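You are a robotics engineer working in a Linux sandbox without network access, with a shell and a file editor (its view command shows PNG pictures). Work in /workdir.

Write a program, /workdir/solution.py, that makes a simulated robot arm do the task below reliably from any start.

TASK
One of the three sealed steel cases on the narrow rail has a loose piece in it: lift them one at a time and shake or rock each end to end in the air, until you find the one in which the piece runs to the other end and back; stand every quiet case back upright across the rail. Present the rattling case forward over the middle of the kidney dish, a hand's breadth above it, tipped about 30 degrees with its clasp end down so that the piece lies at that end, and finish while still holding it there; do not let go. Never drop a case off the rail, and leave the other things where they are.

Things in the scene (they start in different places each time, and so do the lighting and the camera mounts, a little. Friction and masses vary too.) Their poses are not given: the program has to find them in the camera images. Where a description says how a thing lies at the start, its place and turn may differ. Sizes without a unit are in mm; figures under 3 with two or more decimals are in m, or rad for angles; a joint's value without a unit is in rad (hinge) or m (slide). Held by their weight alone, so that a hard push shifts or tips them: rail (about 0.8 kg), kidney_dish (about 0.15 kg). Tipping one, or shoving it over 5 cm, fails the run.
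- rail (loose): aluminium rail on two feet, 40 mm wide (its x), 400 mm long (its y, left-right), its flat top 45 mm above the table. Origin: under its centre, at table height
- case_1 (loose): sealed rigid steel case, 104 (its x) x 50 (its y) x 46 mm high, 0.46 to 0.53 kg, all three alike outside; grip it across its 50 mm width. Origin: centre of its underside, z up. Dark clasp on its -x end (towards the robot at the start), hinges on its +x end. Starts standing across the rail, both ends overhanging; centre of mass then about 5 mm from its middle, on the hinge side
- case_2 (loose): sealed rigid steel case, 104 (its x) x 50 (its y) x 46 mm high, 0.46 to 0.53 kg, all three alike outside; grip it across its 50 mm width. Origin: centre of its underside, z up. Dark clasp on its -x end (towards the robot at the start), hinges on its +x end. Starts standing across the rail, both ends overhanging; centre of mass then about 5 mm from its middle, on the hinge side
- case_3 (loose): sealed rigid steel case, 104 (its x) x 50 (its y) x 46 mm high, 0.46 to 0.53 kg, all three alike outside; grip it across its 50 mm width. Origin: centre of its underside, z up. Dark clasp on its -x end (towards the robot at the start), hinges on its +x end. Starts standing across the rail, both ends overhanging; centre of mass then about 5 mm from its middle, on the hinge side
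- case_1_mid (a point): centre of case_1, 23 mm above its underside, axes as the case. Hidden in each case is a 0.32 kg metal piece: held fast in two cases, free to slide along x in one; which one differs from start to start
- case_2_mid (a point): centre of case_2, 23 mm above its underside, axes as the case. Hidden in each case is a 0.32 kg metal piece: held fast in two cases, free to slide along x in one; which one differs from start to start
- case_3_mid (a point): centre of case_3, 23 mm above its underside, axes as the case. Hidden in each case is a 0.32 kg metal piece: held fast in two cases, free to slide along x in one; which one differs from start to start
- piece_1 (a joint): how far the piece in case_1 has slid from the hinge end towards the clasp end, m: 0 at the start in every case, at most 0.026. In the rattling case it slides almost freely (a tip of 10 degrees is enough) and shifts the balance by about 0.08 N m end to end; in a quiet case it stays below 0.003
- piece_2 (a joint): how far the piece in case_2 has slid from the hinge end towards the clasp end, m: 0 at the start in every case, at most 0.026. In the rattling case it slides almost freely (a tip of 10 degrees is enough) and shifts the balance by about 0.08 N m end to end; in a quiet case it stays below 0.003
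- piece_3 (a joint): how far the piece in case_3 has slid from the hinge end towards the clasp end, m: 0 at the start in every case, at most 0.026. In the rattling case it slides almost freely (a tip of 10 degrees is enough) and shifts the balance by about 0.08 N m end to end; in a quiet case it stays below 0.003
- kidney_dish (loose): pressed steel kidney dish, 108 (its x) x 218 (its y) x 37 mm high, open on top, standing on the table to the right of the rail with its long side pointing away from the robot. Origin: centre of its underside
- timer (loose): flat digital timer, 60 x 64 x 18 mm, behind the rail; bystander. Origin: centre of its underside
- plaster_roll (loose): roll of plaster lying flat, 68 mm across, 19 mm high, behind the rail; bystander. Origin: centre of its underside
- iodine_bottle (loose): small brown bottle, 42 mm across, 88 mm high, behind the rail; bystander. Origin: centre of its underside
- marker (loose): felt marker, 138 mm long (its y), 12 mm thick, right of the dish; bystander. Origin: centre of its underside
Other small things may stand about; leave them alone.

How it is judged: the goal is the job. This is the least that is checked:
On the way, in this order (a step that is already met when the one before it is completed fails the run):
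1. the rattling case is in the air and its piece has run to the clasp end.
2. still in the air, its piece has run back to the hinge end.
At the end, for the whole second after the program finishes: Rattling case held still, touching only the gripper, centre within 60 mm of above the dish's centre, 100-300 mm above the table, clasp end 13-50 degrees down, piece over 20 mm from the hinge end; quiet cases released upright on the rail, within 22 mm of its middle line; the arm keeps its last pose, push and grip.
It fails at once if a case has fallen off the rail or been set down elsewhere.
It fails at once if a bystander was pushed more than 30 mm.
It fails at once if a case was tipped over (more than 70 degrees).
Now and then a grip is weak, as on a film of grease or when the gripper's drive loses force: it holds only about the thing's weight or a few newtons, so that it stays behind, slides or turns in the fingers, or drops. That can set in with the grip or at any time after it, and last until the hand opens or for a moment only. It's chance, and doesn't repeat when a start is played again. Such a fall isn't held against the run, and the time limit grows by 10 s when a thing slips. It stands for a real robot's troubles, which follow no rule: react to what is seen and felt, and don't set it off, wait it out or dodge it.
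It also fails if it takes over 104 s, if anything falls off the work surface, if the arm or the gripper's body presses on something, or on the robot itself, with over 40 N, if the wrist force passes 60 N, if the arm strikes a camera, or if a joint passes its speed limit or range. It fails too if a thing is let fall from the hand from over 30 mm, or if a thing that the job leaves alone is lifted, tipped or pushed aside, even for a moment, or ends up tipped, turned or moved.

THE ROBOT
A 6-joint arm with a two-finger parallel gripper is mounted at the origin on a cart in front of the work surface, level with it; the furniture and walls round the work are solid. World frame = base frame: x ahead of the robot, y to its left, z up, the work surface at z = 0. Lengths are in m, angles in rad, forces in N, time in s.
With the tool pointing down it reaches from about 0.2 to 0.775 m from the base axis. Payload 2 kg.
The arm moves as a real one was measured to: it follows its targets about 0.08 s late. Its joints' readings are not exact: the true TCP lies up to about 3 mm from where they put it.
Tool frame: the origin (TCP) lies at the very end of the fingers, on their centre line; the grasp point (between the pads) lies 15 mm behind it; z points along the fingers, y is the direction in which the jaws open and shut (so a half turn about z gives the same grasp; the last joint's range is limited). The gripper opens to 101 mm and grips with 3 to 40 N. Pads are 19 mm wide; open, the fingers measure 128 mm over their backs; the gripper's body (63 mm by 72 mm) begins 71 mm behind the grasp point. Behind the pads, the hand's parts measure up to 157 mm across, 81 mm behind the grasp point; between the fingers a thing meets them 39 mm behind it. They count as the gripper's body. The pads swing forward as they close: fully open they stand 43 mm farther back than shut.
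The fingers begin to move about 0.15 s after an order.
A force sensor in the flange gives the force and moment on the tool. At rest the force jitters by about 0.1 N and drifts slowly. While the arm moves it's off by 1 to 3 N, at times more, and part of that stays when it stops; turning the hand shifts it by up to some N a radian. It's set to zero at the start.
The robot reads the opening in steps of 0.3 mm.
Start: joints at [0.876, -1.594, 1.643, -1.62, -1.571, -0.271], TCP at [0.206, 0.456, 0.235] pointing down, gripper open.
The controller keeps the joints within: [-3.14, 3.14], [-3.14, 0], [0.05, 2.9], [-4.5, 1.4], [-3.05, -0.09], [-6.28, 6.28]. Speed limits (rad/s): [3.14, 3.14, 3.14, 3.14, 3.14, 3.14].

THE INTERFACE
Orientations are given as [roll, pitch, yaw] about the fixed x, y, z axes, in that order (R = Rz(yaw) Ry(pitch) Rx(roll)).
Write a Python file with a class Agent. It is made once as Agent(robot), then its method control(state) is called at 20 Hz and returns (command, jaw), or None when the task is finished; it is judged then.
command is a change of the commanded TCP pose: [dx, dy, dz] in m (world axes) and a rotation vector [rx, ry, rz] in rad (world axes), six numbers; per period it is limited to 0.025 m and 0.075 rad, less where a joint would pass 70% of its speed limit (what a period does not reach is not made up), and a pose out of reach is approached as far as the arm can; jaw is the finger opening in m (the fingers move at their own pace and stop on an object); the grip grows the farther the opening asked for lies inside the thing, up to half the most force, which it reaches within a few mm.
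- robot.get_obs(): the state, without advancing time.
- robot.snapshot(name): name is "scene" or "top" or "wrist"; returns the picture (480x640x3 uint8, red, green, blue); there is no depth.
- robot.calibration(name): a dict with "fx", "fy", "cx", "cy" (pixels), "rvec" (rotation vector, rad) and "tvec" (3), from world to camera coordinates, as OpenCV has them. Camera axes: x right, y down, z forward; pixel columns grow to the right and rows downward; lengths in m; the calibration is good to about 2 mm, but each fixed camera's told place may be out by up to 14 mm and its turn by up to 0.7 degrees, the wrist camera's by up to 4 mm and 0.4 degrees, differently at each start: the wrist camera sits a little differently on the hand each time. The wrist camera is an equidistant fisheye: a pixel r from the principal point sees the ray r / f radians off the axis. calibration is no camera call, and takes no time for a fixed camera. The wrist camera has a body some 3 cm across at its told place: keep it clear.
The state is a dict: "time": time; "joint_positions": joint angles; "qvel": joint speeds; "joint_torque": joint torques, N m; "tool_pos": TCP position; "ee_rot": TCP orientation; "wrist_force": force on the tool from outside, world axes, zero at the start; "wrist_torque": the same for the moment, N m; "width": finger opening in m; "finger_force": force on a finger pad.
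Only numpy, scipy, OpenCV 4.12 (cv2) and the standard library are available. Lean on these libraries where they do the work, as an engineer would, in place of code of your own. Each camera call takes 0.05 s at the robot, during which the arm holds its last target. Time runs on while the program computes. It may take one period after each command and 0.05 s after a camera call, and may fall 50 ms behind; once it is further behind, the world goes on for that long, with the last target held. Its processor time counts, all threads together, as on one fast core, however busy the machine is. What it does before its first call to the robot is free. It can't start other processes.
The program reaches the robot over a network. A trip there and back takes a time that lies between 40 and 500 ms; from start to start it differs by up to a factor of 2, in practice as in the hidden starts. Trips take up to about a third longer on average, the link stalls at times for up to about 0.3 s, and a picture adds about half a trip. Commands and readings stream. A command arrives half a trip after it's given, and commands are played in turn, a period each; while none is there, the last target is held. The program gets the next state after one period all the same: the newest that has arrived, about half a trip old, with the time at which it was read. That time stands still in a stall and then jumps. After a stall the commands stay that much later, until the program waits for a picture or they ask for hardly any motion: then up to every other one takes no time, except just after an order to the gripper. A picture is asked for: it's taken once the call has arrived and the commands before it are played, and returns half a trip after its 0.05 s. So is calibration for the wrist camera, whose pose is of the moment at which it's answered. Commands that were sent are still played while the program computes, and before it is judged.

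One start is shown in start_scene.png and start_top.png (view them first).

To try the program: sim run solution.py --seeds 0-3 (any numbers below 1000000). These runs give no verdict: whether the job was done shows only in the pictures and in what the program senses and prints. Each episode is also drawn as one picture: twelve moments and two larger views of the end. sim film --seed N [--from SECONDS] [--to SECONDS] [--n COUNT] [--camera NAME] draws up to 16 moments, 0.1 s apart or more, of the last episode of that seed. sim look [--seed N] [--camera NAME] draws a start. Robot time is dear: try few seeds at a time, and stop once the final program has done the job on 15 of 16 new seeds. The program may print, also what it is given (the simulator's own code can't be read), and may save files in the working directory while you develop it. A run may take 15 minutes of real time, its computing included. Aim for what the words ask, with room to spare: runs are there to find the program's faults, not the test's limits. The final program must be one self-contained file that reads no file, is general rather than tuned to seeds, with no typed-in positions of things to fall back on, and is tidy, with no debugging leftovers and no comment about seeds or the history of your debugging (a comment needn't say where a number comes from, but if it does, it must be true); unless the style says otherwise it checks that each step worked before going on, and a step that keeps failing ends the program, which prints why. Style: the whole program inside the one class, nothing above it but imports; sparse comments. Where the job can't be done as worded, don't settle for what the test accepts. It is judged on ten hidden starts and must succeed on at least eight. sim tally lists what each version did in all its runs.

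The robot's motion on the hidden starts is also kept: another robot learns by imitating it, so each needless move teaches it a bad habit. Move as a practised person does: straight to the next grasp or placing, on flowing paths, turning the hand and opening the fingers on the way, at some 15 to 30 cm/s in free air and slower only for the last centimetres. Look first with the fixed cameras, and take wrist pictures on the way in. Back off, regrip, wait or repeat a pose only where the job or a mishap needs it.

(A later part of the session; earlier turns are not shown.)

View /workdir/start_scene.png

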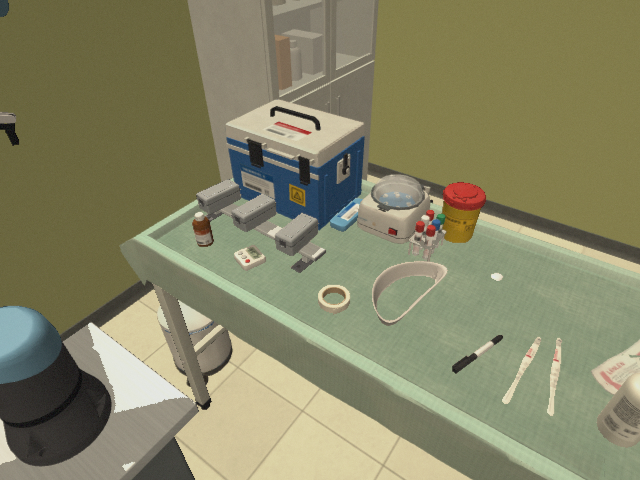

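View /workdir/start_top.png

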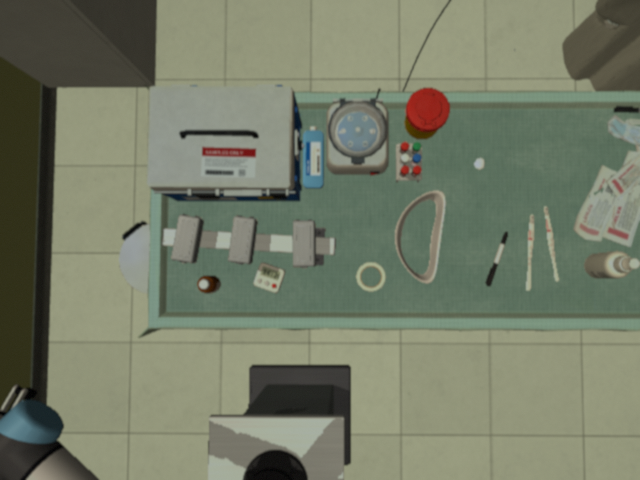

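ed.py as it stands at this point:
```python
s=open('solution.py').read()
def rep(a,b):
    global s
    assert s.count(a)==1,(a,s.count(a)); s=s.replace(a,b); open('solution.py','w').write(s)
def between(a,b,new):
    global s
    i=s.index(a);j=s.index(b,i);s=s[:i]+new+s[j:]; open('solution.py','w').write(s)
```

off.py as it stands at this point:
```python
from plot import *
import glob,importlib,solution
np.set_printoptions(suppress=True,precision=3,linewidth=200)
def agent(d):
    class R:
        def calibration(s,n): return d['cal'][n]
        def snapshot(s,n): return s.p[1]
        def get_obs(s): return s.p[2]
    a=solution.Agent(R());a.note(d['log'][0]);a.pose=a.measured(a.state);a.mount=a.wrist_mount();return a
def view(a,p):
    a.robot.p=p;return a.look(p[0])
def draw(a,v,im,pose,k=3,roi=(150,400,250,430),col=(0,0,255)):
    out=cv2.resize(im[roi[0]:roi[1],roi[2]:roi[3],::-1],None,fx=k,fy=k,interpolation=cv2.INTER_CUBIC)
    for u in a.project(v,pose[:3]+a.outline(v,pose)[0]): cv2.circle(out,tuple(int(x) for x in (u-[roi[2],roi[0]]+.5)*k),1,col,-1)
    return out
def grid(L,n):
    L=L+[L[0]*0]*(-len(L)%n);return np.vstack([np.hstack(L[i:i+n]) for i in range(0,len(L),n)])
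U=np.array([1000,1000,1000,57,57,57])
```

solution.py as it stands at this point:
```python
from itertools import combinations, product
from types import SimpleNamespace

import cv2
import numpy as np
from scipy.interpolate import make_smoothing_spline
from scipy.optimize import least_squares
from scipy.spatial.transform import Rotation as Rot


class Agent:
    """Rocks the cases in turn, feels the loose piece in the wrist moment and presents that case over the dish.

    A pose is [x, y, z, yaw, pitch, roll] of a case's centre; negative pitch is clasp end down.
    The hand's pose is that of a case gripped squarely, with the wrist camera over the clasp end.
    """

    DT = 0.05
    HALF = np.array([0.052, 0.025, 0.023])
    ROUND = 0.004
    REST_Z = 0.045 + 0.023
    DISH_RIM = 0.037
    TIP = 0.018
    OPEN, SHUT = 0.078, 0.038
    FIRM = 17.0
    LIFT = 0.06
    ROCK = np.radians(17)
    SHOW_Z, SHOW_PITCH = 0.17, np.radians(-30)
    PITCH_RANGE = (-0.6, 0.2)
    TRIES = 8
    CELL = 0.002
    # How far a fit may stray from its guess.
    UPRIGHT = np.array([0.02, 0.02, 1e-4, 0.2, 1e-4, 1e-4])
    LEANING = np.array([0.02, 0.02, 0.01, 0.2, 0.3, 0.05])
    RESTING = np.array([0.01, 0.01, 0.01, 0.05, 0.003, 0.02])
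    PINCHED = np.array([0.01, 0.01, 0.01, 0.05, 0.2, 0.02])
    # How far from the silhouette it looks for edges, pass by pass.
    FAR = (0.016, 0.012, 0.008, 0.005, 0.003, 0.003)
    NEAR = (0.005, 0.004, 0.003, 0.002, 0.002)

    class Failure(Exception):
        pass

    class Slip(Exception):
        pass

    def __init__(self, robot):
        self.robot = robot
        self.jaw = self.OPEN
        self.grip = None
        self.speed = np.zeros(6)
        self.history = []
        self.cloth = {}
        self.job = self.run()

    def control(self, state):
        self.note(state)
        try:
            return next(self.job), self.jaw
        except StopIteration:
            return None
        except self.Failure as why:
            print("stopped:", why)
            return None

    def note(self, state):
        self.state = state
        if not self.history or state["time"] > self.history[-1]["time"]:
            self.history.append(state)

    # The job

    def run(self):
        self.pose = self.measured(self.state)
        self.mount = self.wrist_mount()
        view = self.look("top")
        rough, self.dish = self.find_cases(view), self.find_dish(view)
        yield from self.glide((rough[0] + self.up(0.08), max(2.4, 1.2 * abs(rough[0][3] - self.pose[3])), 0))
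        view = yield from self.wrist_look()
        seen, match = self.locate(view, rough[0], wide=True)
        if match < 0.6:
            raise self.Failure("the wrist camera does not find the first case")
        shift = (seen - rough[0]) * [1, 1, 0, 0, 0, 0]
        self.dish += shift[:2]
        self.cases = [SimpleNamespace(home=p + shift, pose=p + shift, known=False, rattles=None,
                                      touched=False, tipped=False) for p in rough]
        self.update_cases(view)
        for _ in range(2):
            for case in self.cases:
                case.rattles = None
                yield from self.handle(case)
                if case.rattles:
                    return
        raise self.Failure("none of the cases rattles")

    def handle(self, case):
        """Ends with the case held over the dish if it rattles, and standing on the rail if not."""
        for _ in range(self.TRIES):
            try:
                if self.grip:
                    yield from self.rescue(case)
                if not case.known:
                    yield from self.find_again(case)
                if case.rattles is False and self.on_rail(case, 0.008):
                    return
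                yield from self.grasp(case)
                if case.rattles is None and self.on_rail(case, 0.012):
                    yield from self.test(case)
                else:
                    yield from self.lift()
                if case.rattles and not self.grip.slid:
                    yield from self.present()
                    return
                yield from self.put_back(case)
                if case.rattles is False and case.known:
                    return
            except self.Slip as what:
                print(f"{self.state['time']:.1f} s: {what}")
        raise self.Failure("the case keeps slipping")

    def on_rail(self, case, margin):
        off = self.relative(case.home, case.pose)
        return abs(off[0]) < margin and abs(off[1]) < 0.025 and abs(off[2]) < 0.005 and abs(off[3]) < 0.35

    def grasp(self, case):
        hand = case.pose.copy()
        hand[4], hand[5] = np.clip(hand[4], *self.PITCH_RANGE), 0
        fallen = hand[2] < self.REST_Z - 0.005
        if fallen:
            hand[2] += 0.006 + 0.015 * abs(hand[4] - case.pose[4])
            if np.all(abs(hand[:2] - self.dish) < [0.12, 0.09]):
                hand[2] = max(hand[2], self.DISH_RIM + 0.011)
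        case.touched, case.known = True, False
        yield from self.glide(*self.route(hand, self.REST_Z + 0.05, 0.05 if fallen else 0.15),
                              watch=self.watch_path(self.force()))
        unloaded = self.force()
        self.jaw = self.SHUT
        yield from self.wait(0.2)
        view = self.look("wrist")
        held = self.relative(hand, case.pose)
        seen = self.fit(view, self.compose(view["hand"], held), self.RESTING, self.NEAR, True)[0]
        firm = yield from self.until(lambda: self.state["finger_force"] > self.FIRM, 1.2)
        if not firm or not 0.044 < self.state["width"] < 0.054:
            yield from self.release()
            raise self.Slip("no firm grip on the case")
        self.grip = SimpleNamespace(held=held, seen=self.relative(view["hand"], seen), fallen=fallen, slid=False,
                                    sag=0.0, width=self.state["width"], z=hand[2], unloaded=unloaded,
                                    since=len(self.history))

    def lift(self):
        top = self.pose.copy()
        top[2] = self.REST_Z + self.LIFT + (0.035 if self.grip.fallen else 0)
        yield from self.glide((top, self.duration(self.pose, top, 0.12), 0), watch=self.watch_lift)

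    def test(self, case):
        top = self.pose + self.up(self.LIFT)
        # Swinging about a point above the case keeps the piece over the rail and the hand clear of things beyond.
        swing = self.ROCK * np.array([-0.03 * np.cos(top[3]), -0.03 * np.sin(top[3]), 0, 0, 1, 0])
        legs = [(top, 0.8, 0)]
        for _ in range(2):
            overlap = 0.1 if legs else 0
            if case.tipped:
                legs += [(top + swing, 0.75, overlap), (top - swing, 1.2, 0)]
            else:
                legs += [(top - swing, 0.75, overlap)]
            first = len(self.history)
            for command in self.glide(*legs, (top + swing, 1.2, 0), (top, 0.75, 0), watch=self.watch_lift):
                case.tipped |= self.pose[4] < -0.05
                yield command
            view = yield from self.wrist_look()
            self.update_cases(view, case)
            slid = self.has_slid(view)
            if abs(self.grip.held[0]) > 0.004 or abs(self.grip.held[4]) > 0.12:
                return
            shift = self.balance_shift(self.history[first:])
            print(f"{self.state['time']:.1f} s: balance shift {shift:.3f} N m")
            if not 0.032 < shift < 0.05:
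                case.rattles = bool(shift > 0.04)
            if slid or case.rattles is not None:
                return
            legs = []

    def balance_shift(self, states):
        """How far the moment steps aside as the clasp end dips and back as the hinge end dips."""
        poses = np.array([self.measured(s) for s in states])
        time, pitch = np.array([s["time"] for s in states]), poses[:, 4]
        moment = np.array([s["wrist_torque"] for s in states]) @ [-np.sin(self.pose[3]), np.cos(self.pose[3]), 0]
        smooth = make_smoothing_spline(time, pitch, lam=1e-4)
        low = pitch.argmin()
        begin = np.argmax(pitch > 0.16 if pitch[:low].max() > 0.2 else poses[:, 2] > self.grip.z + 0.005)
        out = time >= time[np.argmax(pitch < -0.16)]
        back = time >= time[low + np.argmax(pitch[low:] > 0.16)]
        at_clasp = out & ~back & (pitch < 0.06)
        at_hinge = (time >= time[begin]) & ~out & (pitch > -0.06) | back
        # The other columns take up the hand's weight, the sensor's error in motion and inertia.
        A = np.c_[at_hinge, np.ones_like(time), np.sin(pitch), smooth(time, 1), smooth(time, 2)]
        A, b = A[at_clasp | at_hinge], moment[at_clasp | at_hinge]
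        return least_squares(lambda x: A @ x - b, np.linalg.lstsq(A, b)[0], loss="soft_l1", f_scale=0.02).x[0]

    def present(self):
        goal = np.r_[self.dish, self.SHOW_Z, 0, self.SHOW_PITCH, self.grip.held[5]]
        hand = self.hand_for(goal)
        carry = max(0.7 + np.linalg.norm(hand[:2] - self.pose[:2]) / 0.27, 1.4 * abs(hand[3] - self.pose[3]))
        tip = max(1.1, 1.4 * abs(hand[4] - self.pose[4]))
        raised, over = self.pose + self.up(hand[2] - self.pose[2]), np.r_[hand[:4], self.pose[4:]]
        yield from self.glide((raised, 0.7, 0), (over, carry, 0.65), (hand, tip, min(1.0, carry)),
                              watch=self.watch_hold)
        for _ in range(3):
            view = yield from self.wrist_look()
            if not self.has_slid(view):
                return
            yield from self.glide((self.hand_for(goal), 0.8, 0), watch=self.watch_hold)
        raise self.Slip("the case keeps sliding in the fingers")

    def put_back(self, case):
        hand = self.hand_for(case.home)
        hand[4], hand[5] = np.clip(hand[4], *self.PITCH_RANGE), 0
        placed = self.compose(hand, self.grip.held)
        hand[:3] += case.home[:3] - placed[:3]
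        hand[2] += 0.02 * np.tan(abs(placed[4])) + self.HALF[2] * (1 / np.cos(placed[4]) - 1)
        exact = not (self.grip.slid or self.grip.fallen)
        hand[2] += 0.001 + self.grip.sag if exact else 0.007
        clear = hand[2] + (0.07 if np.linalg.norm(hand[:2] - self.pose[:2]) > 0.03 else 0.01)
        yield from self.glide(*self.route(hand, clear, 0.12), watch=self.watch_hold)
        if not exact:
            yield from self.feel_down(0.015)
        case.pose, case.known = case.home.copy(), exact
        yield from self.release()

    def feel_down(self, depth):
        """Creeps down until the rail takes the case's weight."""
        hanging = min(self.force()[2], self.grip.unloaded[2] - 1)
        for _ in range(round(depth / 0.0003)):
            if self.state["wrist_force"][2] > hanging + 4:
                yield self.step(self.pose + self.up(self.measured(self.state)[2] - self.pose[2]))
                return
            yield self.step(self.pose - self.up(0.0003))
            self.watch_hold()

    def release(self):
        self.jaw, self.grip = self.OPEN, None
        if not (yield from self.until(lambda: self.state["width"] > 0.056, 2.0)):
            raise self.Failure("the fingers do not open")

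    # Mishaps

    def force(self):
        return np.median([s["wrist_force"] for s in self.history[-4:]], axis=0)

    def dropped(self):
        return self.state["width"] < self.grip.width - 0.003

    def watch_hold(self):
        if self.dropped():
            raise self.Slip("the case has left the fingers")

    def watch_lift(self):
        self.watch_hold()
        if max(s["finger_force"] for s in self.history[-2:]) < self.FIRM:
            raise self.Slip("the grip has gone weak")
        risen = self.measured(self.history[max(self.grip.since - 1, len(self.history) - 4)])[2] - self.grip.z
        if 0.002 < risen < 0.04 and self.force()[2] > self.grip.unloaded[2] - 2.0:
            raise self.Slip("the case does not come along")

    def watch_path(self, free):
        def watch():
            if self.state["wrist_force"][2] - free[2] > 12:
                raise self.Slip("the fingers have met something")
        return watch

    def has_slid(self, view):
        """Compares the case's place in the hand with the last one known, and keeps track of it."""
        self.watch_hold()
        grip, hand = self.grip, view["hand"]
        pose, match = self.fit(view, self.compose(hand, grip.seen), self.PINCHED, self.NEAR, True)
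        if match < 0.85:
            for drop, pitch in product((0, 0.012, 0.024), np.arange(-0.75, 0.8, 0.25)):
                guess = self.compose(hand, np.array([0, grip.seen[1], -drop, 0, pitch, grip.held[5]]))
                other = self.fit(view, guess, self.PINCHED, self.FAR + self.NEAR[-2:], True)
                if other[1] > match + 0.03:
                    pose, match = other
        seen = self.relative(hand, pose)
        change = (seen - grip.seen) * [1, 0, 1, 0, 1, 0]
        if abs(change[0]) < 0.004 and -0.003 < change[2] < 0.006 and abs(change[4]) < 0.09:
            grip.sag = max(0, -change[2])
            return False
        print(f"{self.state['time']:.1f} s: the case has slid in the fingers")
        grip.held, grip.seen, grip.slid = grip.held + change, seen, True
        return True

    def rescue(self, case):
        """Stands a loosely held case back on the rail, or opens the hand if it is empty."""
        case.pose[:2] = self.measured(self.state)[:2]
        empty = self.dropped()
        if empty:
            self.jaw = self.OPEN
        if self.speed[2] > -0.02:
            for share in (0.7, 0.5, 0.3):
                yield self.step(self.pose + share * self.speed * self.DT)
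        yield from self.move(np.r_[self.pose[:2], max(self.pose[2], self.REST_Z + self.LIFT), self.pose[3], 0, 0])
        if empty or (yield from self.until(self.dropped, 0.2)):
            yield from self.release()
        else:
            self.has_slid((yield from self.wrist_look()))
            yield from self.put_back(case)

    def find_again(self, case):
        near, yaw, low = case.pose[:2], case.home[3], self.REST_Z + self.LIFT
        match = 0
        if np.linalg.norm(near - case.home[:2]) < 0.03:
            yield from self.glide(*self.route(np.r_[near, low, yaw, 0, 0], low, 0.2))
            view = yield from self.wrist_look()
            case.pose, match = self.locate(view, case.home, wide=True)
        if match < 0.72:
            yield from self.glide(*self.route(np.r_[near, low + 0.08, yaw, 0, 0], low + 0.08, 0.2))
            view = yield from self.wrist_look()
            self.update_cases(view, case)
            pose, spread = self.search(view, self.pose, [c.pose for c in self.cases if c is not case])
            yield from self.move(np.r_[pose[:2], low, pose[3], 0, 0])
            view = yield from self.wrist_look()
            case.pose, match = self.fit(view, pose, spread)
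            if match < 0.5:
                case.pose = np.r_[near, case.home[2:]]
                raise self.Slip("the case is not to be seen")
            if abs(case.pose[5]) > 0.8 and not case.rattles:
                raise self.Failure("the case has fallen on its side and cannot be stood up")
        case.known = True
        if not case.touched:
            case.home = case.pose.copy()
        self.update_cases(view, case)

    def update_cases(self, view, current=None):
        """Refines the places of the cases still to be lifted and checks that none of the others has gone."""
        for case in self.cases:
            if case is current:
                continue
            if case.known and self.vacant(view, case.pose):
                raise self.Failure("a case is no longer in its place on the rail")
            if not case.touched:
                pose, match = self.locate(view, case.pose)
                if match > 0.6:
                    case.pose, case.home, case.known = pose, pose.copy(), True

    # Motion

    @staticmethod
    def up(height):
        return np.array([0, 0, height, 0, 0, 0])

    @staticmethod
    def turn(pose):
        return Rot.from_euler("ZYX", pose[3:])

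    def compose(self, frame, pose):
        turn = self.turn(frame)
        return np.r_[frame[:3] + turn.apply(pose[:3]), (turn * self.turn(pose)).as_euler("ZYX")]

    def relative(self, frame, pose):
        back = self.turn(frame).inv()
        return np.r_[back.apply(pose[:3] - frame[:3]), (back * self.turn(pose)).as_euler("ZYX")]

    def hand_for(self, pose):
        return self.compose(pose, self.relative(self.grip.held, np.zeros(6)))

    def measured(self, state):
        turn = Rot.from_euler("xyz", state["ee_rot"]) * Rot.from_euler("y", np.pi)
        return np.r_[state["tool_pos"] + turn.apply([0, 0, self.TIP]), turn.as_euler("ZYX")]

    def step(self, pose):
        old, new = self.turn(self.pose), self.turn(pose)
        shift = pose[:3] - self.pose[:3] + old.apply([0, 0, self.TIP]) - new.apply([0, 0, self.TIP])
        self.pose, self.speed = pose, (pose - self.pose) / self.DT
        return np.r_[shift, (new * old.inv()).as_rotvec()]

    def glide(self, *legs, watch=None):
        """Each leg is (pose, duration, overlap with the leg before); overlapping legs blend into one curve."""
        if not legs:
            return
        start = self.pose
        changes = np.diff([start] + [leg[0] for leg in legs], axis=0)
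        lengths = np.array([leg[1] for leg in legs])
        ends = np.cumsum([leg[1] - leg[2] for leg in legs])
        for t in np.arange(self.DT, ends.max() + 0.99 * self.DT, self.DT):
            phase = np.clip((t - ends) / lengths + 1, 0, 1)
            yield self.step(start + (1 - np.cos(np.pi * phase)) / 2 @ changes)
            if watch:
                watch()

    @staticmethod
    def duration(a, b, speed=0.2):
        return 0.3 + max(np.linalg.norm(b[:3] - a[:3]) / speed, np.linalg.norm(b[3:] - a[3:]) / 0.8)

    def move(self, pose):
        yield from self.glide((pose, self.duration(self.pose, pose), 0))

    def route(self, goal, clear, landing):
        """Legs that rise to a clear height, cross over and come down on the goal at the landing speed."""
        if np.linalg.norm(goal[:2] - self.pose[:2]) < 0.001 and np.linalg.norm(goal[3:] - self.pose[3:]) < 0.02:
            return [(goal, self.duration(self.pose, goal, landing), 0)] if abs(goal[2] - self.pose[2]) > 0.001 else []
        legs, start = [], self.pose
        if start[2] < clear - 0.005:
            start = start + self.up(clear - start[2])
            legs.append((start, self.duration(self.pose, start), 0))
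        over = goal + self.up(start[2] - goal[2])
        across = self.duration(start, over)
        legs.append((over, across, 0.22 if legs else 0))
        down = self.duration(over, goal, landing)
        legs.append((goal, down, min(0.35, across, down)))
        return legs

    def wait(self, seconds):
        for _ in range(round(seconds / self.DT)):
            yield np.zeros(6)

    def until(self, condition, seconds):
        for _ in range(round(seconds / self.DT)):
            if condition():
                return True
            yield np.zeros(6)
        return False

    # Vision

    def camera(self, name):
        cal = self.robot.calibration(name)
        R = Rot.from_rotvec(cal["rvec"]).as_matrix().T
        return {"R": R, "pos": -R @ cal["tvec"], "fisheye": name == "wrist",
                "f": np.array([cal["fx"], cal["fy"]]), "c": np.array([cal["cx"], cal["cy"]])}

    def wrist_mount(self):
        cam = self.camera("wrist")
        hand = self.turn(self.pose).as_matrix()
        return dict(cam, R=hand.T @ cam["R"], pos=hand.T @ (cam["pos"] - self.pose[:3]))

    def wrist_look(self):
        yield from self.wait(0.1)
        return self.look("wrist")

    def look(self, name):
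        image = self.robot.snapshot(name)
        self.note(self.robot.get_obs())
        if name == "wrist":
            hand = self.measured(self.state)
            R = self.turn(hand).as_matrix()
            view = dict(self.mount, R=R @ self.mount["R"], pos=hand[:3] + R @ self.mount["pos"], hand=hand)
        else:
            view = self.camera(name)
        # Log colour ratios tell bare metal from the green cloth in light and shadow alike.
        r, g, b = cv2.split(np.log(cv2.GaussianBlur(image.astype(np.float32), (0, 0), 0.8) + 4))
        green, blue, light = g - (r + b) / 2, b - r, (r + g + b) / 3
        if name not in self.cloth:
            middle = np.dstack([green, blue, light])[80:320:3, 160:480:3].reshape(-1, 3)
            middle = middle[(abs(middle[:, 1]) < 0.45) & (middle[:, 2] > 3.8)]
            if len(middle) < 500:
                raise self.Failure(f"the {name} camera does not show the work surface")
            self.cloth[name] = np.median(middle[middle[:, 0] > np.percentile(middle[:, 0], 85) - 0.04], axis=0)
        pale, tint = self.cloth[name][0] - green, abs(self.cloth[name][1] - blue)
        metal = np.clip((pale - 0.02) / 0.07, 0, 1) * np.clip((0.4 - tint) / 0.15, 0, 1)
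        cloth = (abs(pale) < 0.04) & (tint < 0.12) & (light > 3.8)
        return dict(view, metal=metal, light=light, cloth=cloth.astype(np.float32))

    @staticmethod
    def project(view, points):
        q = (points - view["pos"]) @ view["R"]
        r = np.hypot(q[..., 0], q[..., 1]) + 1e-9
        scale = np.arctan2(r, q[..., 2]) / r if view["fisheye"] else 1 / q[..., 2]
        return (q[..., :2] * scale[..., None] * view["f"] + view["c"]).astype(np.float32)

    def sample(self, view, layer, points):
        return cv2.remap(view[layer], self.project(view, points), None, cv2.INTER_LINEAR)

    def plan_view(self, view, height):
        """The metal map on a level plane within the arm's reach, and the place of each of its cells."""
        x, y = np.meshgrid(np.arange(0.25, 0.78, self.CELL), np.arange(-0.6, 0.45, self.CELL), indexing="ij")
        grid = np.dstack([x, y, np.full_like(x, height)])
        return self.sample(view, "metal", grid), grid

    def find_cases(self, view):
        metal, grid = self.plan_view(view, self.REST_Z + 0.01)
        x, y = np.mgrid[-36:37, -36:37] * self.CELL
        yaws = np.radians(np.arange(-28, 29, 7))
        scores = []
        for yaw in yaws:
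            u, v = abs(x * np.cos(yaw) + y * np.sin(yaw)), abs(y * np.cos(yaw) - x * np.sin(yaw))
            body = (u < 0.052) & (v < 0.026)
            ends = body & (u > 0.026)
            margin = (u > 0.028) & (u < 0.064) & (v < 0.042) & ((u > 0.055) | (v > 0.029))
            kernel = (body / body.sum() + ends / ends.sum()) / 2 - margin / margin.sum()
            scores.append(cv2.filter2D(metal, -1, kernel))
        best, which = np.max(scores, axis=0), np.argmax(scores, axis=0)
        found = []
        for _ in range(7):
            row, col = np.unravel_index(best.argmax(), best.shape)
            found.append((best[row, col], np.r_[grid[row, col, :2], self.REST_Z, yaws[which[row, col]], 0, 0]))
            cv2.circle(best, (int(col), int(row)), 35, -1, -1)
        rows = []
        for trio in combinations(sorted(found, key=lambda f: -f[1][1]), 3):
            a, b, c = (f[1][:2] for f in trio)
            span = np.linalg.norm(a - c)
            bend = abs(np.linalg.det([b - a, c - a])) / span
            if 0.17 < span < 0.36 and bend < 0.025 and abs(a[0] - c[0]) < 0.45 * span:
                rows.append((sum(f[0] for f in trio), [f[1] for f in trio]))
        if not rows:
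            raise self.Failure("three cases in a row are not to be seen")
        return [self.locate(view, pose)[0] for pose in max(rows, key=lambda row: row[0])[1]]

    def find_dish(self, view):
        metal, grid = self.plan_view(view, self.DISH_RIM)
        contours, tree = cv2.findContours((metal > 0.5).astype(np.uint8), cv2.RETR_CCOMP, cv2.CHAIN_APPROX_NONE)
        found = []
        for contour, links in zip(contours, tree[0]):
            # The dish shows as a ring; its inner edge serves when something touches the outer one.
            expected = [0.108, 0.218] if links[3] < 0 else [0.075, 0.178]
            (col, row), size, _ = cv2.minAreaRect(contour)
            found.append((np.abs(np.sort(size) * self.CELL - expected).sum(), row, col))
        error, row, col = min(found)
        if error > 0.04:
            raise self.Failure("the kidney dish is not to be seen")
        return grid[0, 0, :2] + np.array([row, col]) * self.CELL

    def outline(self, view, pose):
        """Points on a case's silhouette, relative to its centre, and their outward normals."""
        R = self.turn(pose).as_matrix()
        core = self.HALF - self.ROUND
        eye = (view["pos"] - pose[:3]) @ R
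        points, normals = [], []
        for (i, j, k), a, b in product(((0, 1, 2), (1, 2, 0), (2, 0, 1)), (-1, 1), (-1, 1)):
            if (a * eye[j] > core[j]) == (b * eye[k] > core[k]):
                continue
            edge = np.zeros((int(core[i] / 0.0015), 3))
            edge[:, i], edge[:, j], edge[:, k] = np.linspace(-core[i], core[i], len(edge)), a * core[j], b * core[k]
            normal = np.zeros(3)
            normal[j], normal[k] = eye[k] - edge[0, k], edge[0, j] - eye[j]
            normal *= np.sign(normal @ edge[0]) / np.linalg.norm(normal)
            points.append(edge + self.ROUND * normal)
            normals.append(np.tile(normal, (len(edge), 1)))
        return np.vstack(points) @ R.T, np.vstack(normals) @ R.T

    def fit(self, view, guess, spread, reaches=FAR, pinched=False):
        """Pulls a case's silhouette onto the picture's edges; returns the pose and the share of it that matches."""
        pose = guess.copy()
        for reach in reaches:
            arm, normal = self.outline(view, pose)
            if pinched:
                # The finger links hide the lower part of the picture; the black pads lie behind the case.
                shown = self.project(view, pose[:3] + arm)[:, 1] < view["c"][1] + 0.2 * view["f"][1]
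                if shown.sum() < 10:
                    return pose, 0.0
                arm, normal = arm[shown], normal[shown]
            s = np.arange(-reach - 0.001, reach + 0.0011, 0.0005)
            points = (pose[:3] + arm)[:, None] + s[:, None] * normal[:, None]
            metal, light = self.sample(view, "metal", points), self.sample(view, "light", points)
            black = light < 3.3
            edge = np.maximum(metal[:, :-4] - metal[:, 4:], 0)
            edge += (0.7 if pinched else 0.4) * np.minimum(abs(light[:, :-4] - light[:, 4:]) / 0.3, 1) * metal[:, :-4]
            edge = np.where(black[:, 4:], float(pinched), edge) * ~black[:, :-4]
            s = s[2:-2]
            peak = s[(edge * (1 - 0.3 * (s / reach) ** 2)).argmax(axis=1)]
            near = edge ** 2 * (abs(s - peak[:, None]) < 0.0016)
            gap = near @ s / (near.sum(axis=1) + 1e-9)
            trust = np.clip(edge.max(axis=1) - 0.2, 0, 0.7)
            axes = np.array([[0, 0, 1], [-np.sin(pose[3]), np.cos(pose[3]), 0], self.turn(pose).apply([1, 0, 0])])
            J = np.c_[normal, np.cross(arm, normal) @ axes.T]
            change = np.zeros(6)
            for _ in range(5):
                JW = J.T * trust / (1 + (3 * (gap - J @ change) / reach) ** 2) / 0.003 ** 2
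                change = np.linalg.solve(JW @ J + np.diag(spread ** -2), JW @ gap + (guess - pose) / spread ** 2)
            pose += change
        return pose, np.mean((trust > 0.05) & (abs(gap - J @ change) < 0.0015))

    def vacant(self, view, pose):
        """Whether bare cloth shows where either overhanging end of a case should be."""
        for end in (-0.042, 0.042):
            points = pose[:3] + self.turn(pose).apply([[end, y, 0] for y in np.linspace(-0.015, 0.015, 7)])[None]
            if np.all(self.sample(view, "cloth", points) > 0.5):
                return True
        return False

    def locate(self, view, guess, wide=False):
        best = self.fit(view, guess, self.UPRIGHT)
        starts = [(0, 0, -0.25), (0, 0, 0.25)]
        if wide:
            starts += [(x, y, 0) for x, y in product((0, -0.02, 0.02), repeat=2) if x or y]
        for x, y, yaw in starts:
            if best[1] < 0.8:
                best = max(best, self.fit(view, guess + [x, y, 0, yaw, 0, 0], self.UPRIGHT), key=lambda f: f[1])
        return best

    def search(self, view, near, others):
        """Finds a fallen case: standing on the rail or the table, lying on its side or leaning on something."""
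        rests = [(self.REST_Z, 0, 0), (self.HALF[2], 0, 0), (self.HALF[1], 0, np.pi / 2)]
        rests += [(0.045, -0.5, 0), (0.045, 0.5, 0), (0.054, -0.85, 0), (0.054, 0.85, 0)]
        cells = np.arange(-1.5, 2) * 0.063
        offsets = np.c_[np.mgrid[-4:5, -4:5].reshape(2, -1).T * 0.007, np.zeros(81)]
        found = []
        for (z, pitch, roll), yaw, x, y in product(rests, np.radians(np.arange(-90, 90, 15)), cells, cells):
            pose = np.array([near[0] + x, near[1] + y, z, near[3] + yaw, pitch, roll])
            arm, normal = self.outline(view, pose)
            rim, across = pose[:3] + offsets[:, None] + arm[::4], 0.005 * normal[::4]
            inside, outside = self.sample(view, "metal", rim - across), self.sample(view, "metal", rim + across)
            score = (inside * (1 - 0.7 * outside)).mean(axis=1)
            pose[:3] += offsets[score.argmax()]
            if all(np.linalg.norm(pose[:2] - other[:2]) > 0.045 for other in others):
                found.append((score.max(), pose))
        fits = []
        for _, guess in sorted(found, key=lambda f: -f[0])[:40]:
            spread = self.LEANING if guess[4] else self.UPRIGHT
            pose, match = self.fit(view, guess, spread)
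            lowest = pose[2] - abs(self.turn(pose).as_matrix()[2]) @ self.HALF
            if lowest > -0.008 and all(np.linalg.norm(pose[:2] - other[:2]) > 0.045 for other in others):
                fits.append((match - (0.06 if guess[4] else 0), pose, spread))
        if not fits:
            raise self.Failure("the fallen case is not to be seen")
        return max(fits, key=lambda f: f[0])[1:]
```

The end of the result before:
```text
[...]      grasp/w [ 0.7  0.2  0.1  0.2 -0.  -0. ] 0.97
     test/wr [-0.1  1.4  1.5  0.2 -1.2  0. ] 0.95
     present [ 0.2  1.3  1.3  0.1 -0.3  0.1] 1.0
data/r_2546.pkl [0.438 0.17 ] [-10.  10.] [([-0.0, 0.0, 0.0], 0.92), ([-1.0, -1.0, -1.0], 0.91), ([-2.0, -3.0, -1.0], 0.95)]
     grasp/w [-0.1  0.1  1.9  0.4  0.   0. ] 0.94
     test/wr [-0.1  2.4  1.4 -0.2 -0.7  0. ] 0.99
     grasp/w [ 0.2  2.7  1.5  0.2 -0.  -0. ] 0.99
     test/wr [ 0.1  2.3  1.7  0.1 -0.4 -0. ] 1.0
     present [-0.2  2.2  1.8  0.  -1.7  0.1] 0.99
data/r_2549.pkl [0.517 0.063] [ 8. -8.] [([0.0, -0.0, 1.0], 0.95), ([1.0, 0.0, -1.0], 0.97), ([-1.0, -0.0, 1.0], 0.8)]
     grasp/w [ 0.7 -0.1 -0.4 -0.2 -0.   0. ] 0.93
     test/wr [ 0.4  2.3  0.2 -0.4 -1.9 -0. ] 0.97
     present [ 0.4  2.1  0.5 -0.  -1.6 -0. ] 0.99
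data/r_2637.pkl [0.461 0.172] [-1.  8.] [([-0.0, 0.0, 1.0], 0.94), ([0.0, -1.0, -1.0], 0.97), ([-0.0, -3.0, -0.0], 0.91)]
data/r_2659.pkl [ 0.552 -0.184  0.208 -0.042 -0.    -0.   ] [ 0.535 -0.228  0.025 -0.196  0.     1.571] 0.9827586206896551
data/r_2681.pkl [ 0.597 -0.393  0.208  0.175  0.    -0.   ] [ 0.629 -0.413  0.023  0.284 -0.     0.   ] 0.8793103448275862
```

```bash
cd /workdir; t(){ (cat solution.py devtail.py; sed "s/%s/$2/" tam.py) > dev_$1.py; sim run dev_$1.py --seeds $1 | cut -c1-330; }
t 3 "('present',22,3,0.056)"; t 125 "('present',29,3,0.056)"; t 111 "('present',46,3,0.056)"; rm dev_*; python3 - <<'E'
import cv2,glob,os,numpy as np
fs=sorted(glob.glob('/workdir/pics/film_*'),key=os.path.getmtime)[-3:]
cv2.imwrite('/workdir/a.png',np.vstack([cv2.imread(f)[675:] for f in fs]))
E
```

View /workdir/a.png

```text
seed 3: ran (15.67 s, 0.82 s of it while the program computed)
  peaks (forces smoothed over 0.04 s; joint_speed as a share of its limit): {'wrist_N': 7.07, 'joint_speed': 0.57}
  printed:
    data/r_2797.pkl
    8.7 s: balance shift 0.076 N m
    10.3 s: the case has left the fingers
    stopped: a case is no longer in its place on the rail
seed 3 drawn, picture: /workdir/pics/film_84_3.png
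1 run
seed 125: ran (22.1 s, 0.82 s of it while the program computed)
  peaks (forces smoothed over 0.04 s; joint_speed as a share of its limit): {'wrist_N': 7.57, 'joint_speed': 0.57}
  printed:
    data/r_2819.pkl
    8.8 s: balance shift 0.086 N m
    10.8 s: the case has left the fingers
seed 125 drawn, picture: /workdir/pics/film_85_125.png
1 run
seed 111: ran (22.57 s, 0.88 s of it while the program computed)
  peaks (forces smoothed over 0.04 s; joint_speed as a share of its limit): {'wrist_N': 7.71, 'joint_speed': 0.64}
  printed:
    data/r_2841.pkl
    8.7 s: balance shift 0.107 N m
    11.7 s: the case has left the fingers
seed 111 drawn, picture: /workdir/pics/film_86_111.png
1 run
```

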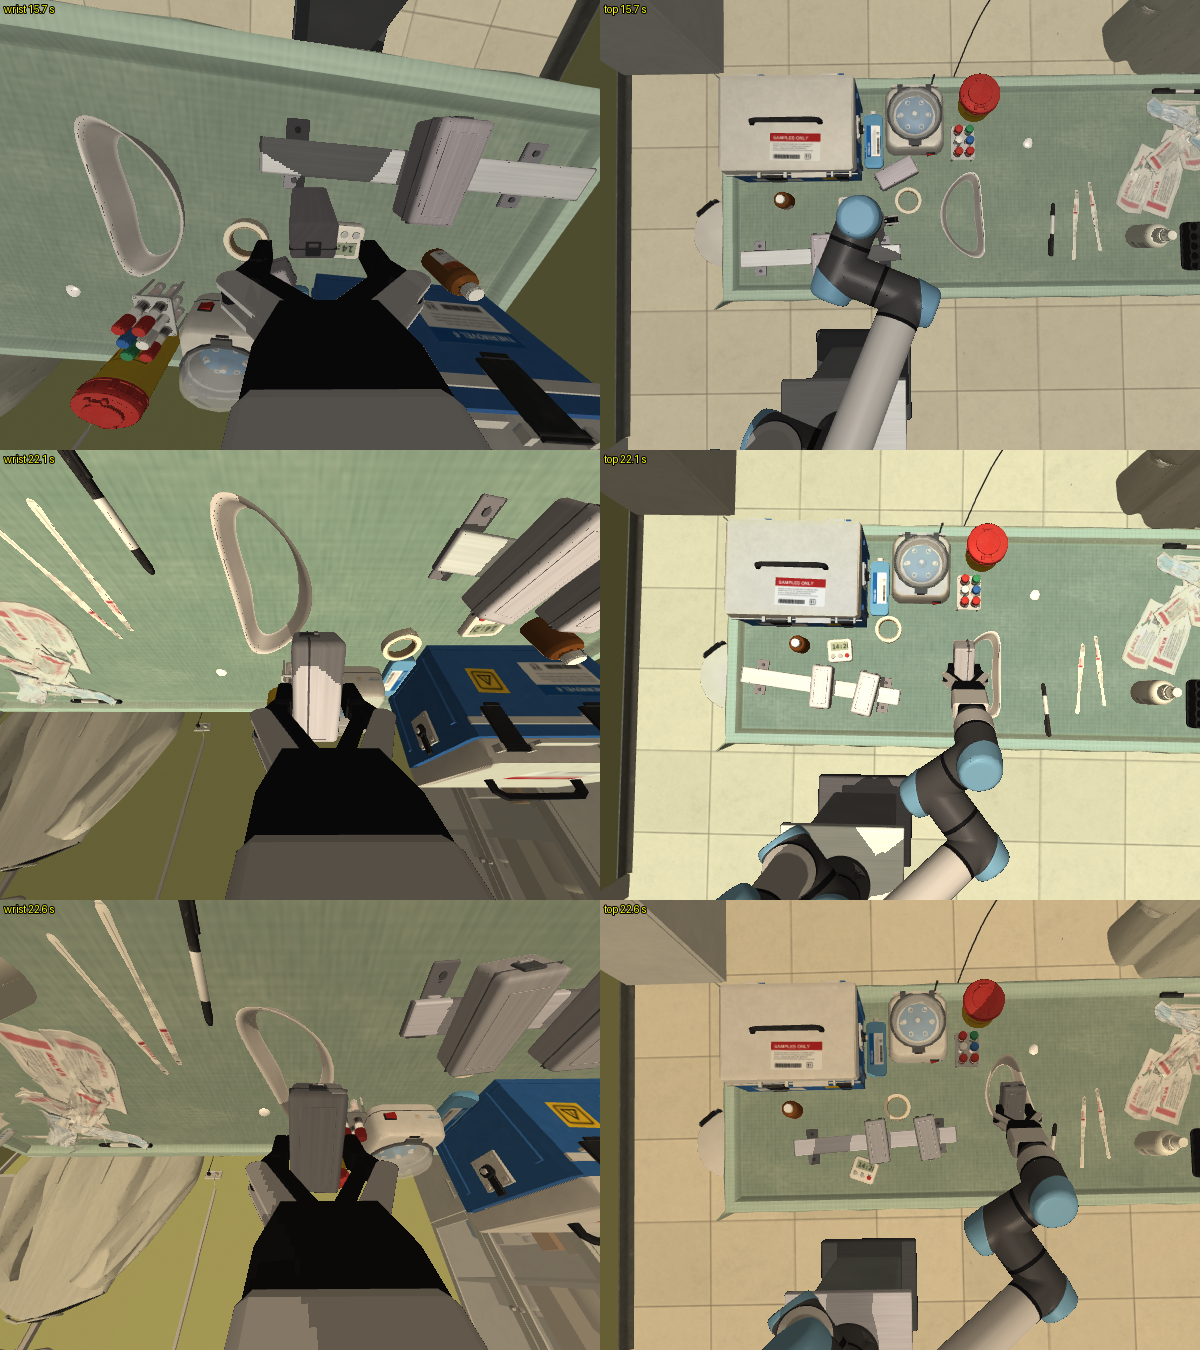

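```bash
cd /workdir; python3 - <<'E'
from ed import *
rep('''        rough, self.dish = self.find_cases(view), self.find_dish(view)
''','''        rough, self.dish = self.find_cases(view), self.find_dish(view)
        if self.dish is None:
            raise self.Failure("the kidney dish is not to be seen")
''')
between("        found = []\n        for contour","    def outline",'''        centre, least = None, 0.04
        for i, contour in enumerate(contours):
            # The dish shows as a ring; its inner edge serves when something touches the outer one.
            expected = [0.108, 0.218] if tree[0, i, 3] < 0 else [0.075, 0.178]
            (col, row), size, _ = cv2.minAreaRect(contour)
            error = np.abs(np.sort(size) * self.CELL - expected).sum()
            if error < least:
                centre, least = grid[0, 0, :2] + np.array([row, col]) * self.CELL, error
        return centre

''')
rep('''            self.update_cases(view, case)
            pose, spread''','''            self.update_cases(view, case)
            dish = self.find_dish(view)
            if dish is not None and np.linalg.norm(dish - self.dish) < 0.1:
                self.dish = dish
            pose, spread''')
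E
cat > t8.py <<'E'
from off import *
import sys
for f in sys.argv[1:]:
    d=load(f);a=agent(d);v=view(a,d['pics'][0]);r=a.find_cases(v);dish=a.find_dish(v)
    v=view(a,d['pics'][1]);s,m=a.locate(v,r[0],wide=True);dish=dish+(s-r[0])[:2]
    print(f,dish,[(d['log'][p[3]-1]['tag'][7:11],x) for p in d['pics'][2:] for x in [a.find_dish(view(a,p))] if x is not None])
E
python3 t8.py data/r_25* data/r_2819.pkl data/r_2841.pkl; awk 'length>120' solution.py; wc -l solution.py; sed -n '/def update_cases/,$p' solution.py
```

```text
data/r_2514.pkl [ 0.581 -0.366] [('test', array([ 0.604, -0.356])), ('pres', array([ 0.543, -0.114]))]
data/r_2515.pkl [ 0.51  -0.352] [('gras', array([ 0.722, -0.214])), ('gras', array([ 0.35 , -0.056])), ('test', array([ 0.532, -0.344])), ('pres', array([ 0.505, -0.1  ]))]
data/r_2517.pkl [ 0.56  -0.288] [('pres', array([ 0.521, -0.057]))]
data/r_2519.pkl [ 0.597 -0.393] [('gras', array([ 0.731, -0.196])), ('test', array([ 0.727, -0.221])), ('pres', array([ 0.572, -0.396]))]
data/r_2546.pkl [ 0.512 -0.322] [('test', array([ 0.724, -0.218])), ('pres', array([ 0.511, -0.079]))]
data/r_2549.pkl [ 0.542 -0.407] [('gras', array([0.728, 0.344])), ('test', array([0.73 , 0.347])), ('pres', array([ 0.518, -0.415]))]
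data/r_2819.pkl [ 0.56  -0.288] [('test', array([ 0.735, -0.199])), ('find', array([ 0.542, -0.34 ])), ('find', array([ 0.528, -0.328])), ('gras', array([ 0.527, -0.323])), ('pres', array([ 0.513, -0.05 ]))]
data/r_2841.pkl [ 0.597 -0.393] [('gras', array([ 0.731, -0.197])), ('test', array([ 0.727, -0.221])), ('pres', array([ 0.6  , -0.387])), ('find', array([ 0.621, -0.409]))]
618 solution.py
    def update_cases(self, view, current=None):
        """Refines the places of the cases still to be lifted and checks that none of the others has gone."""
        for case in self.cases:
            if case is current:
                continue
            if case.known and self.vacant(view, case.pose):
                raise self.Failure("a case is no longer in its place on the rail")
            if not case.touched:
                pose, match = self.locate(view, case.pose)
                if match > 0.6:
                    case.pose, case.home, case.known = pose, pose.copy(), True

    # Motion

    @staticmethod
    def up(height):
        return np.array([0, 0, height, 0, 0, 0])

    @staticmethod
    def turn(pose):
        return Rot.from_euler("ZYX", pose[3:])

    def compose(self, frame, pose):
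        turn = self.turn(frame)
        return np.r_[frame[:3] + turn.apply(pose[:3]), (turn * self.turn(pose)).as_euler("ZYX")]

    def relative(self, frame, pose):
        back = self.turn(frame).inv()
        return np.r_[back.apply(pose[:3] - frame[:3]), (back * self.turn(pose)).as_euler("ZYX")]

    def hand_for(self, pose):
        return self.compose(pose, self.relative(self.grip.held, np.zeros(6)))

    def measured(self, state):
        turn = Rot.from_euler("xyz", state["ee_rot"]) * Rot.from_euler("y", np.pi)
        return np.r_[state["tool_pos"] + turn.apply([0, 0, self.TIP]), turn.as_euler("ZYX")]

    def step(self, pose):
        old, new = self.turn(self.pose), self.turn(pose)
        shift = pose[:3] - self.pose[:3] + old.apply([0, 0, self.TIP]) - new.apply([0, 0, self.TIP])
        self.pose, self.speed = pose, (pose - self.pose) / self.DT
        return np.r_[shift, (new * old.inv()).as_rotvec()]

    def glide(self, *legs, watch=None):
        """Each leg is (pose, duration, overlap with the leg before); overlapping legs blend into one curve."""
        if not legs:
            return
        start = self.pose
        changes = np.diff([start] + [leg[0] for leg in legs], axis=0)
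        lengths = np.array([leg[1] for leg in legs])
        ends = np.cumsum([leg[1] - leg[2] for leg in legs])
        for t in np.arange(self.DT, ends.max() + 0.99 * self.DT, self.DT):
            phase = np.clip((t - ends) / lengths + 1, 0, 1)
            yield self.step(start + (1 - np.cos(np.pi * phase)) / 2 @ changes)
            if watch:
                watch()

    @staticmethod
    def duration(a, b, speed=0.2):
        return 0.3 + max(np.linalg.norm(b[:3] - a[:3]) / speed, np.linalg.norm(b[3:] - a[3:]) / 0.8)

    def move(self, pose):
        yield from self.glide((pose, self.duration(self.pose, pose), 0))

    def route(self, goal, clear, landing):
        """Legs that rise to a clear height, cross over and come down on the goal at the landing speed."""
        if np.linalg.norm(goal[:2] - self.pose[:2]) < 0.001 and np.linalg.norm(goal[3:] - self.pose[3:]) < 0.02:
            return [(goal, self.duration(self.pose, goal, landing), 0)] if abs(goal[2] - self.pose[2]) > 0.001 else []
        legs, start = [], self.pose
        if start[2] < clear - 0.005:
            start = start + self.up(clear - start[2])
            legs.append((start, self.duration(self.pose, start), 0))
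        over = goal + self.up(start[2] - goal[2])
        across = self.duration(start, over)
        legs.append((over, across, 0.22 if legs else 0))
        down = self.duration(over, goal, landing)
        legs.append((goal, down, min(0.35, across, down)))
        return legs

    def wait(self, seconds):
        for _ in range(round(seconds / self.DT)):
            yield np.zeros(6)

    def until(self, condition, seconds):
        for _ in range(round(seconds / self.DT)):
            if condition():
                return True
            yield np.zeros(6)
        return False

    # Vision

    def camera(self, name):
        cal = self.robot.calibration(name)
        R = Rot.from_rotvec(cal["rvec"]).as_matrix().T
        return {"R": R, "pos": -R @ cal["tvec"], "fisheye": name == "wrist",
                "f": np.array([cal["fx"], cal["fy"]]), "c": np.array([cal["cx"], cal["cy"]])}

    def wrist_mount(self):
        cam = self.camera("wrist")
        hand = self.turn(self.pose).as_matrix()
        return dict(cam, R=hand.T @ cam["R"], pos=hand.T @ (cam["pos"] - self.pose[:3]))

    def wrist_look(self):
        yield from self.wait(0.1)
        return self.look("wrist")

    def look(self, name):
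        image = self.robot.snapshot(name)
        self.note(self.robot.get_obs())
        if name == "wrist":
            hand = self.measured(self.state)
            R = self.turn(hand).as_matrix()
            view = dict(self.mount, R=R @ self.mount["R"], pos=hand[:3] + R @ self.mount["pos"], hand=hand)
        else:
            view = self.camera(name)
        # Log colour ratios tell bare metal from the green cloth in light and shadow alike.
        r, g, b = cv2.split(np.log(cv2.GaussianBlur(image.astype(np.float32), (0, 0), 0.8) + 4))
        green, blue, light = g - (r + b) / 2, b - r, (r + g + b) / 3
        if name not in self.cloth:
            middle = np.dstack([green, blue, light])[80:320:3, 160:480:3].reshape(-1, 3)
            middle = middle[(abs(middle[:, 1]) < 0.45) & (middle[:, 2] > 3.8)]
            if len(middle) < 500:
                raise self.Failure(f"the {name} camera does not show the work surface")
            self.cloth[name] = np.median(middle[middle[:, 0] > np.percentile(middle[:, 0], 85) - 0.04], axis=0)
        pale, tint = self.cloth[name][0] - green, abs(self.cloth[name][1] - blue)
        metal = np.clip((pale - 0.02) / 0.07, 0, 1) * np.clip((0.4 - tint) / 0.15, 0, 1)
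        cloth = (abs(pale) < 0.04) & (tint < 0.12) & (light > 3.8)
        return dict(view, metal=metal, light=light, cloth=cloth.astype(np.float32))

    @staticmethod
    def project(view, points):
        q = (points - view["pos"]) @ view["R"]
        r = np.hypot(q[..., 0], q[..., 1]) + 1e-9
        scale = np.arctan2(r, q[..., 2]) / r if view["fisheye"] else 1 / q[..., 2]
        return (q[..., :2] * scale[..., None] * view["f"] + view["c"]).astype(np.float32)

    def sample(self, view, layer, points):
        return cv2.remap(view[layer], self.project(view, points), None, cv2.INTER_LINEAR)

    def plan_view(self, view, height):
        """The metal map on a level plane within the arm's reach, and the place of each of its cells."""
        x, y = np.meshgrid(np.arange(0.25, 0.78, self.CELL), np.arange(-0.6, 0.45, self.CELL), indexing="ij")
        grid = np.dstack([x, y, np.full_like(x, height)])
        return self.sample(view, "metal", grid), grid

    def find_cases(self, view):
        metal, grid = self.plan_view(view, self.REST_Z + 0.01)
        x, y = np.mgrid[-36:37, -36:37] * self.CELL
        yaws = np.radians(np.arange(-28, 29, 7))
        scores = []
        for yaw in yaws:
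            u, v = abs(x * np.cos(yaw) + y * np.sin(yaw)), abs(y * np.cos(yaw) - x * np.sin(yaw))
            body = (u < 0.052) & (v < 0.026)
            ends = body & (u > 0.026)
            margin = (u > 0.028) & (u < 0.064) & (v < 0.042) & ((u > 0.055) | (v > 0.029))
            kernel = (body / body.sum() + ends / ends.sum()) / 2 - margin / margin.sum()
            scores.append(cv2.filter2D(metal, -1, kernel))
        best, which = np.max(scores, axis=0), np.argmax(scores, axis=0)
        found = []
        for _ in range(7):
            row, col = np.unravel_index(best.argmax(), best.shape)
            found.append((best[row, col], np.r_[grid[row, col, :2], self.REST_Z, yaws[which[row, col]], 0, 0]))
            cv2.circle(best, (int(col), int(row)), 35, -1, -1)
        rows = []
        for trio in combinations(sorted(found, key=lambda f: -f[1][1]), 3):
            a, b, c = (f[1][:2] for f in trio)
            span = np.linalg.norm(a - c)
            bend = abs(np.linalg.det([b - a, c - a])) / span
            if 0.17 < span < 0.36 and bend < 0.025 and abs(a[0] - c[0]) < 0.45 * span:
                rows.append((sum(f[0] for f in trio), [f[1] for f in trio]))
        if not rows:
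            raise self.Failure("three cases in a row are not to be seen")
        return [self.locate(view, pose)[0] for pose in max(rows, key=lambda row: row[0])[1]]

    def find_dish(self, view):
        metal, grid = self.plan_view(view, self.DISH_RIM)
        contours, tree = cv2.findContours((metal > 0.5).astype(np.uint8), cv2.RETR_CCOMP, cv2.CHAIN_APPROX_NONE)
        centre, least = None, 0.04
        for i, contour in enumerate(contours):
            # The dish shows as a ring; its inner edge serves when something touches the outer one.
            expected = [0.108, 0.218] if tree[0, i, 3] < 0 else [0.075, 0.178]
            (col, row), size, _ = cv2.minAreaRect(contour)
            error = np.abs(np.sort(size) * self.CELL - expected).sum()
            if error < least:
                centre, least = grid[0, 0, :2] + np.array([row, col]) * self.CELL, error
        return centre

    def outline(self, view, pose):
        """Points on a case's silhouette, relative to its centre, and their outward normals."""
        R = self.turn(pose).as_matrix()
        core = self.HALF - self.ROUND
        eye = (view["pos"] - pose[:3]) @ R
        points, normals = [], []
        for (i, j, k), a, b in product(((0, 1, 2), (1, 2, 0), (2, 0, 1)), (-1, 1), (-1, 1)):
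            if (a * eye[j] > core[j]) == (b * eye[k] > core[k]):
                continue
            edge = np.zeros((int(core[i] / 0.0015), 3))
            edge[:, i], edge[:, j], edge[:, k] = np.linspace(-core[i], core[i], len(edge)), a * core[j], b * core[k]
            normal = np.zeros(3)
            normal[j], normal[k] = eye[k] - edge[0, k], edge[0, j] - eye[j]
            normal *= np.sign(normal @ edge[0]) / np.linalg.norm(normal)
            points.append(edge + self.ROUND * normal)
            normals.append(np.tile(normal, (len(edge), 1)))
        return np.vstack(points) @ R.T, np.vstack(normals) @ R.T

    def fit(self, view, guess, spread, reaches=FAR, pinched=False):
        """Pulls a case's silhouette onto the picture's edges; returns the pose and the share of it that matches."""
        pose = guess.copy()
        for reach in reaches:
            arm, normal = self.outline(view, pose)
            if pinched:
                # The finger links hide the lower part of the picture; the black pads lie behind the case.
                shown = self.project(view, pose[:3] + arm)[:, 1] < view["c"][1] + 0.2 * view["f"][1]
                if shown.sum() < 10:
                    return pose, 0.0
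                arm, normal = arm[shown], normal[shown]
            s = np.arange(-reach - 0.001, reach + 0.0011, 0.0005)
            points = (pose[:3] + arm)[:, None] + s[:, None] * normal[:, None]
            metal, light = self.sample(view, "metal", points), self.sample(view, "light", points)
            black = light < 3.3
            edge = np.maximum(metal[:, :-4] - metal[:, 4:], 0)
            edge += (0.7 if pinched else 0.4) * np.minimum(abs(light[:, :-4] - light[:, 4:]) / 0.3, 1) * metal[:, :-4]
            edge = np.where(black[:, 4:], float(pinched), edge) * ~black[:, :-4]
            s = s[2:-2]
            peak = s[(edge * (1 - 0.3 * (s / reach) ** 2)).argmax(axis=1)]
            near = edge ** 2 * (abs(s - peak[:, None]) < 0.0016)
            gap = near @ s / (near.sum(axis=1) + 1e-9)
            trust = np.clip(edge.max(axis=1) - 0.2, 0, 0.7)
            axes = np.array([[0, 0, 1], [-np.sin(pose[3]), np.cos(pose[3]), 0], self.turn(pose).apply([1, 0, 0])])
            J = np.c_[normal, np.cross(arm, normal) @ axes.T]
            change = np.zeros(6)
            for _ in range(5):
                JW = J.T * trust / (1 + (3 * (gap - J @ change) / reach) ** 2) / 0.003 ** 2
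                change = np.linalg.solve(JW @ J + np.diag(spread ** -2), JW @ gap + (guess - pose) / spread ** 2)
            pose += change
        return pose, np.mean((trust > 0.05) & (abs(gap - J @ change) < 0.0015))

    def vacant(self, view, pose):
        """Whether bare cloth shows where either overhanging end of a case should be."""
        for end in (-0.042, 0.042):
            points = pose[:3] + self.turn(pose).apply([[end, y, 0] for y in np.linspace(-0.015, 0.015, 7)])[None]
            if np.all(self.sample(view, "cloth", points) > 0.5):
                return True
        return False

    def locate(self, view, guess, wide=False):
        best = self.fit(view, guess, self.UPRIGHT)
        starts = [(0, 0, -0.25), (0, 0, 0.25)]
        if wide:
            starts += [(x, y, 0) for x, y in product((0, -0.02, 0.02), repeat=2) if x or y]
        for x, y, yaw in starts:
            if best[1] < 0.8:
                best = max(best, self.fit(view, guess + [x, y, 0, yaw, 0, 0], self.UPRIGHT), key=lambda f: f[1])
        return best

    def search(self, view, near, others):
        """Finds a fallen case: standing on the rail or the table, lying on its side or leaning on something."""
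        rests = [(self.REST_Z, 0, 0), (self.HALF[2], 0, 0), (self.HALF[1], 0, np.pi / 2)]
        rests += [(0.045, -0.5, 0), (0.045, 0.5, 0), (0.054, -0.85, 0), (0.054, 0.85, 0)]
        cells = np.arange(-1.5, 2) * 0.063
        offsets = np.c_[np.mgrid[-4:5, -4:5].reshape(2, -1).T * 0.007, np.zeros(81)]
        found = []
        for (z, pitch, roll), yaw, x, y in product(rests, np.radians(np.arange(-90, 90, 15)), cells, cells):
            pose = np.array([near[0] + x, near[1] + y, z, near[3] + yaw, pitch, roll])
            arm, normal = self.outline(view, pose)
            rim, across = pose[:3] + offsets[:, None] + arm[::4], 0.005 * normal[::4]
            inside, outside = self.sample(view, "metal", rim - across), self.sample(view, "metal", rim + across)
            score = (inside * (1 - 0.7 * outside)).mean(axis=1)
            pose[:3] += offsets[score.argmax()]
            if all(np.linalg.norm(pose[:2] - other[:2]) > 0.045 for other in others):
                found.append((score.max(), pose))
        fits = []
        for _, guess in sorted(found, key=lambda f: -f[0])[:40]:
            spread = self.LEANING if guess[4] else self.UPRIGHT
            pose, match = self.fit(view, guess, spread)
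            lowest = pose[2] - abs(self.turn(pose).as_matrix()[2]) @ self.HALF
            if lowest > -0.008 and all(np.linalg.norm(pose[:2] - other[:2]) > 0.045 for other in others):
                fits.append((match - (0.06 if guess[4] else 0), pose, spread))
        if not fits:
            raise self.Failure("the fallen case is not to be seen")
        return max(fits, key=lambda f: f[0])[1:]
```

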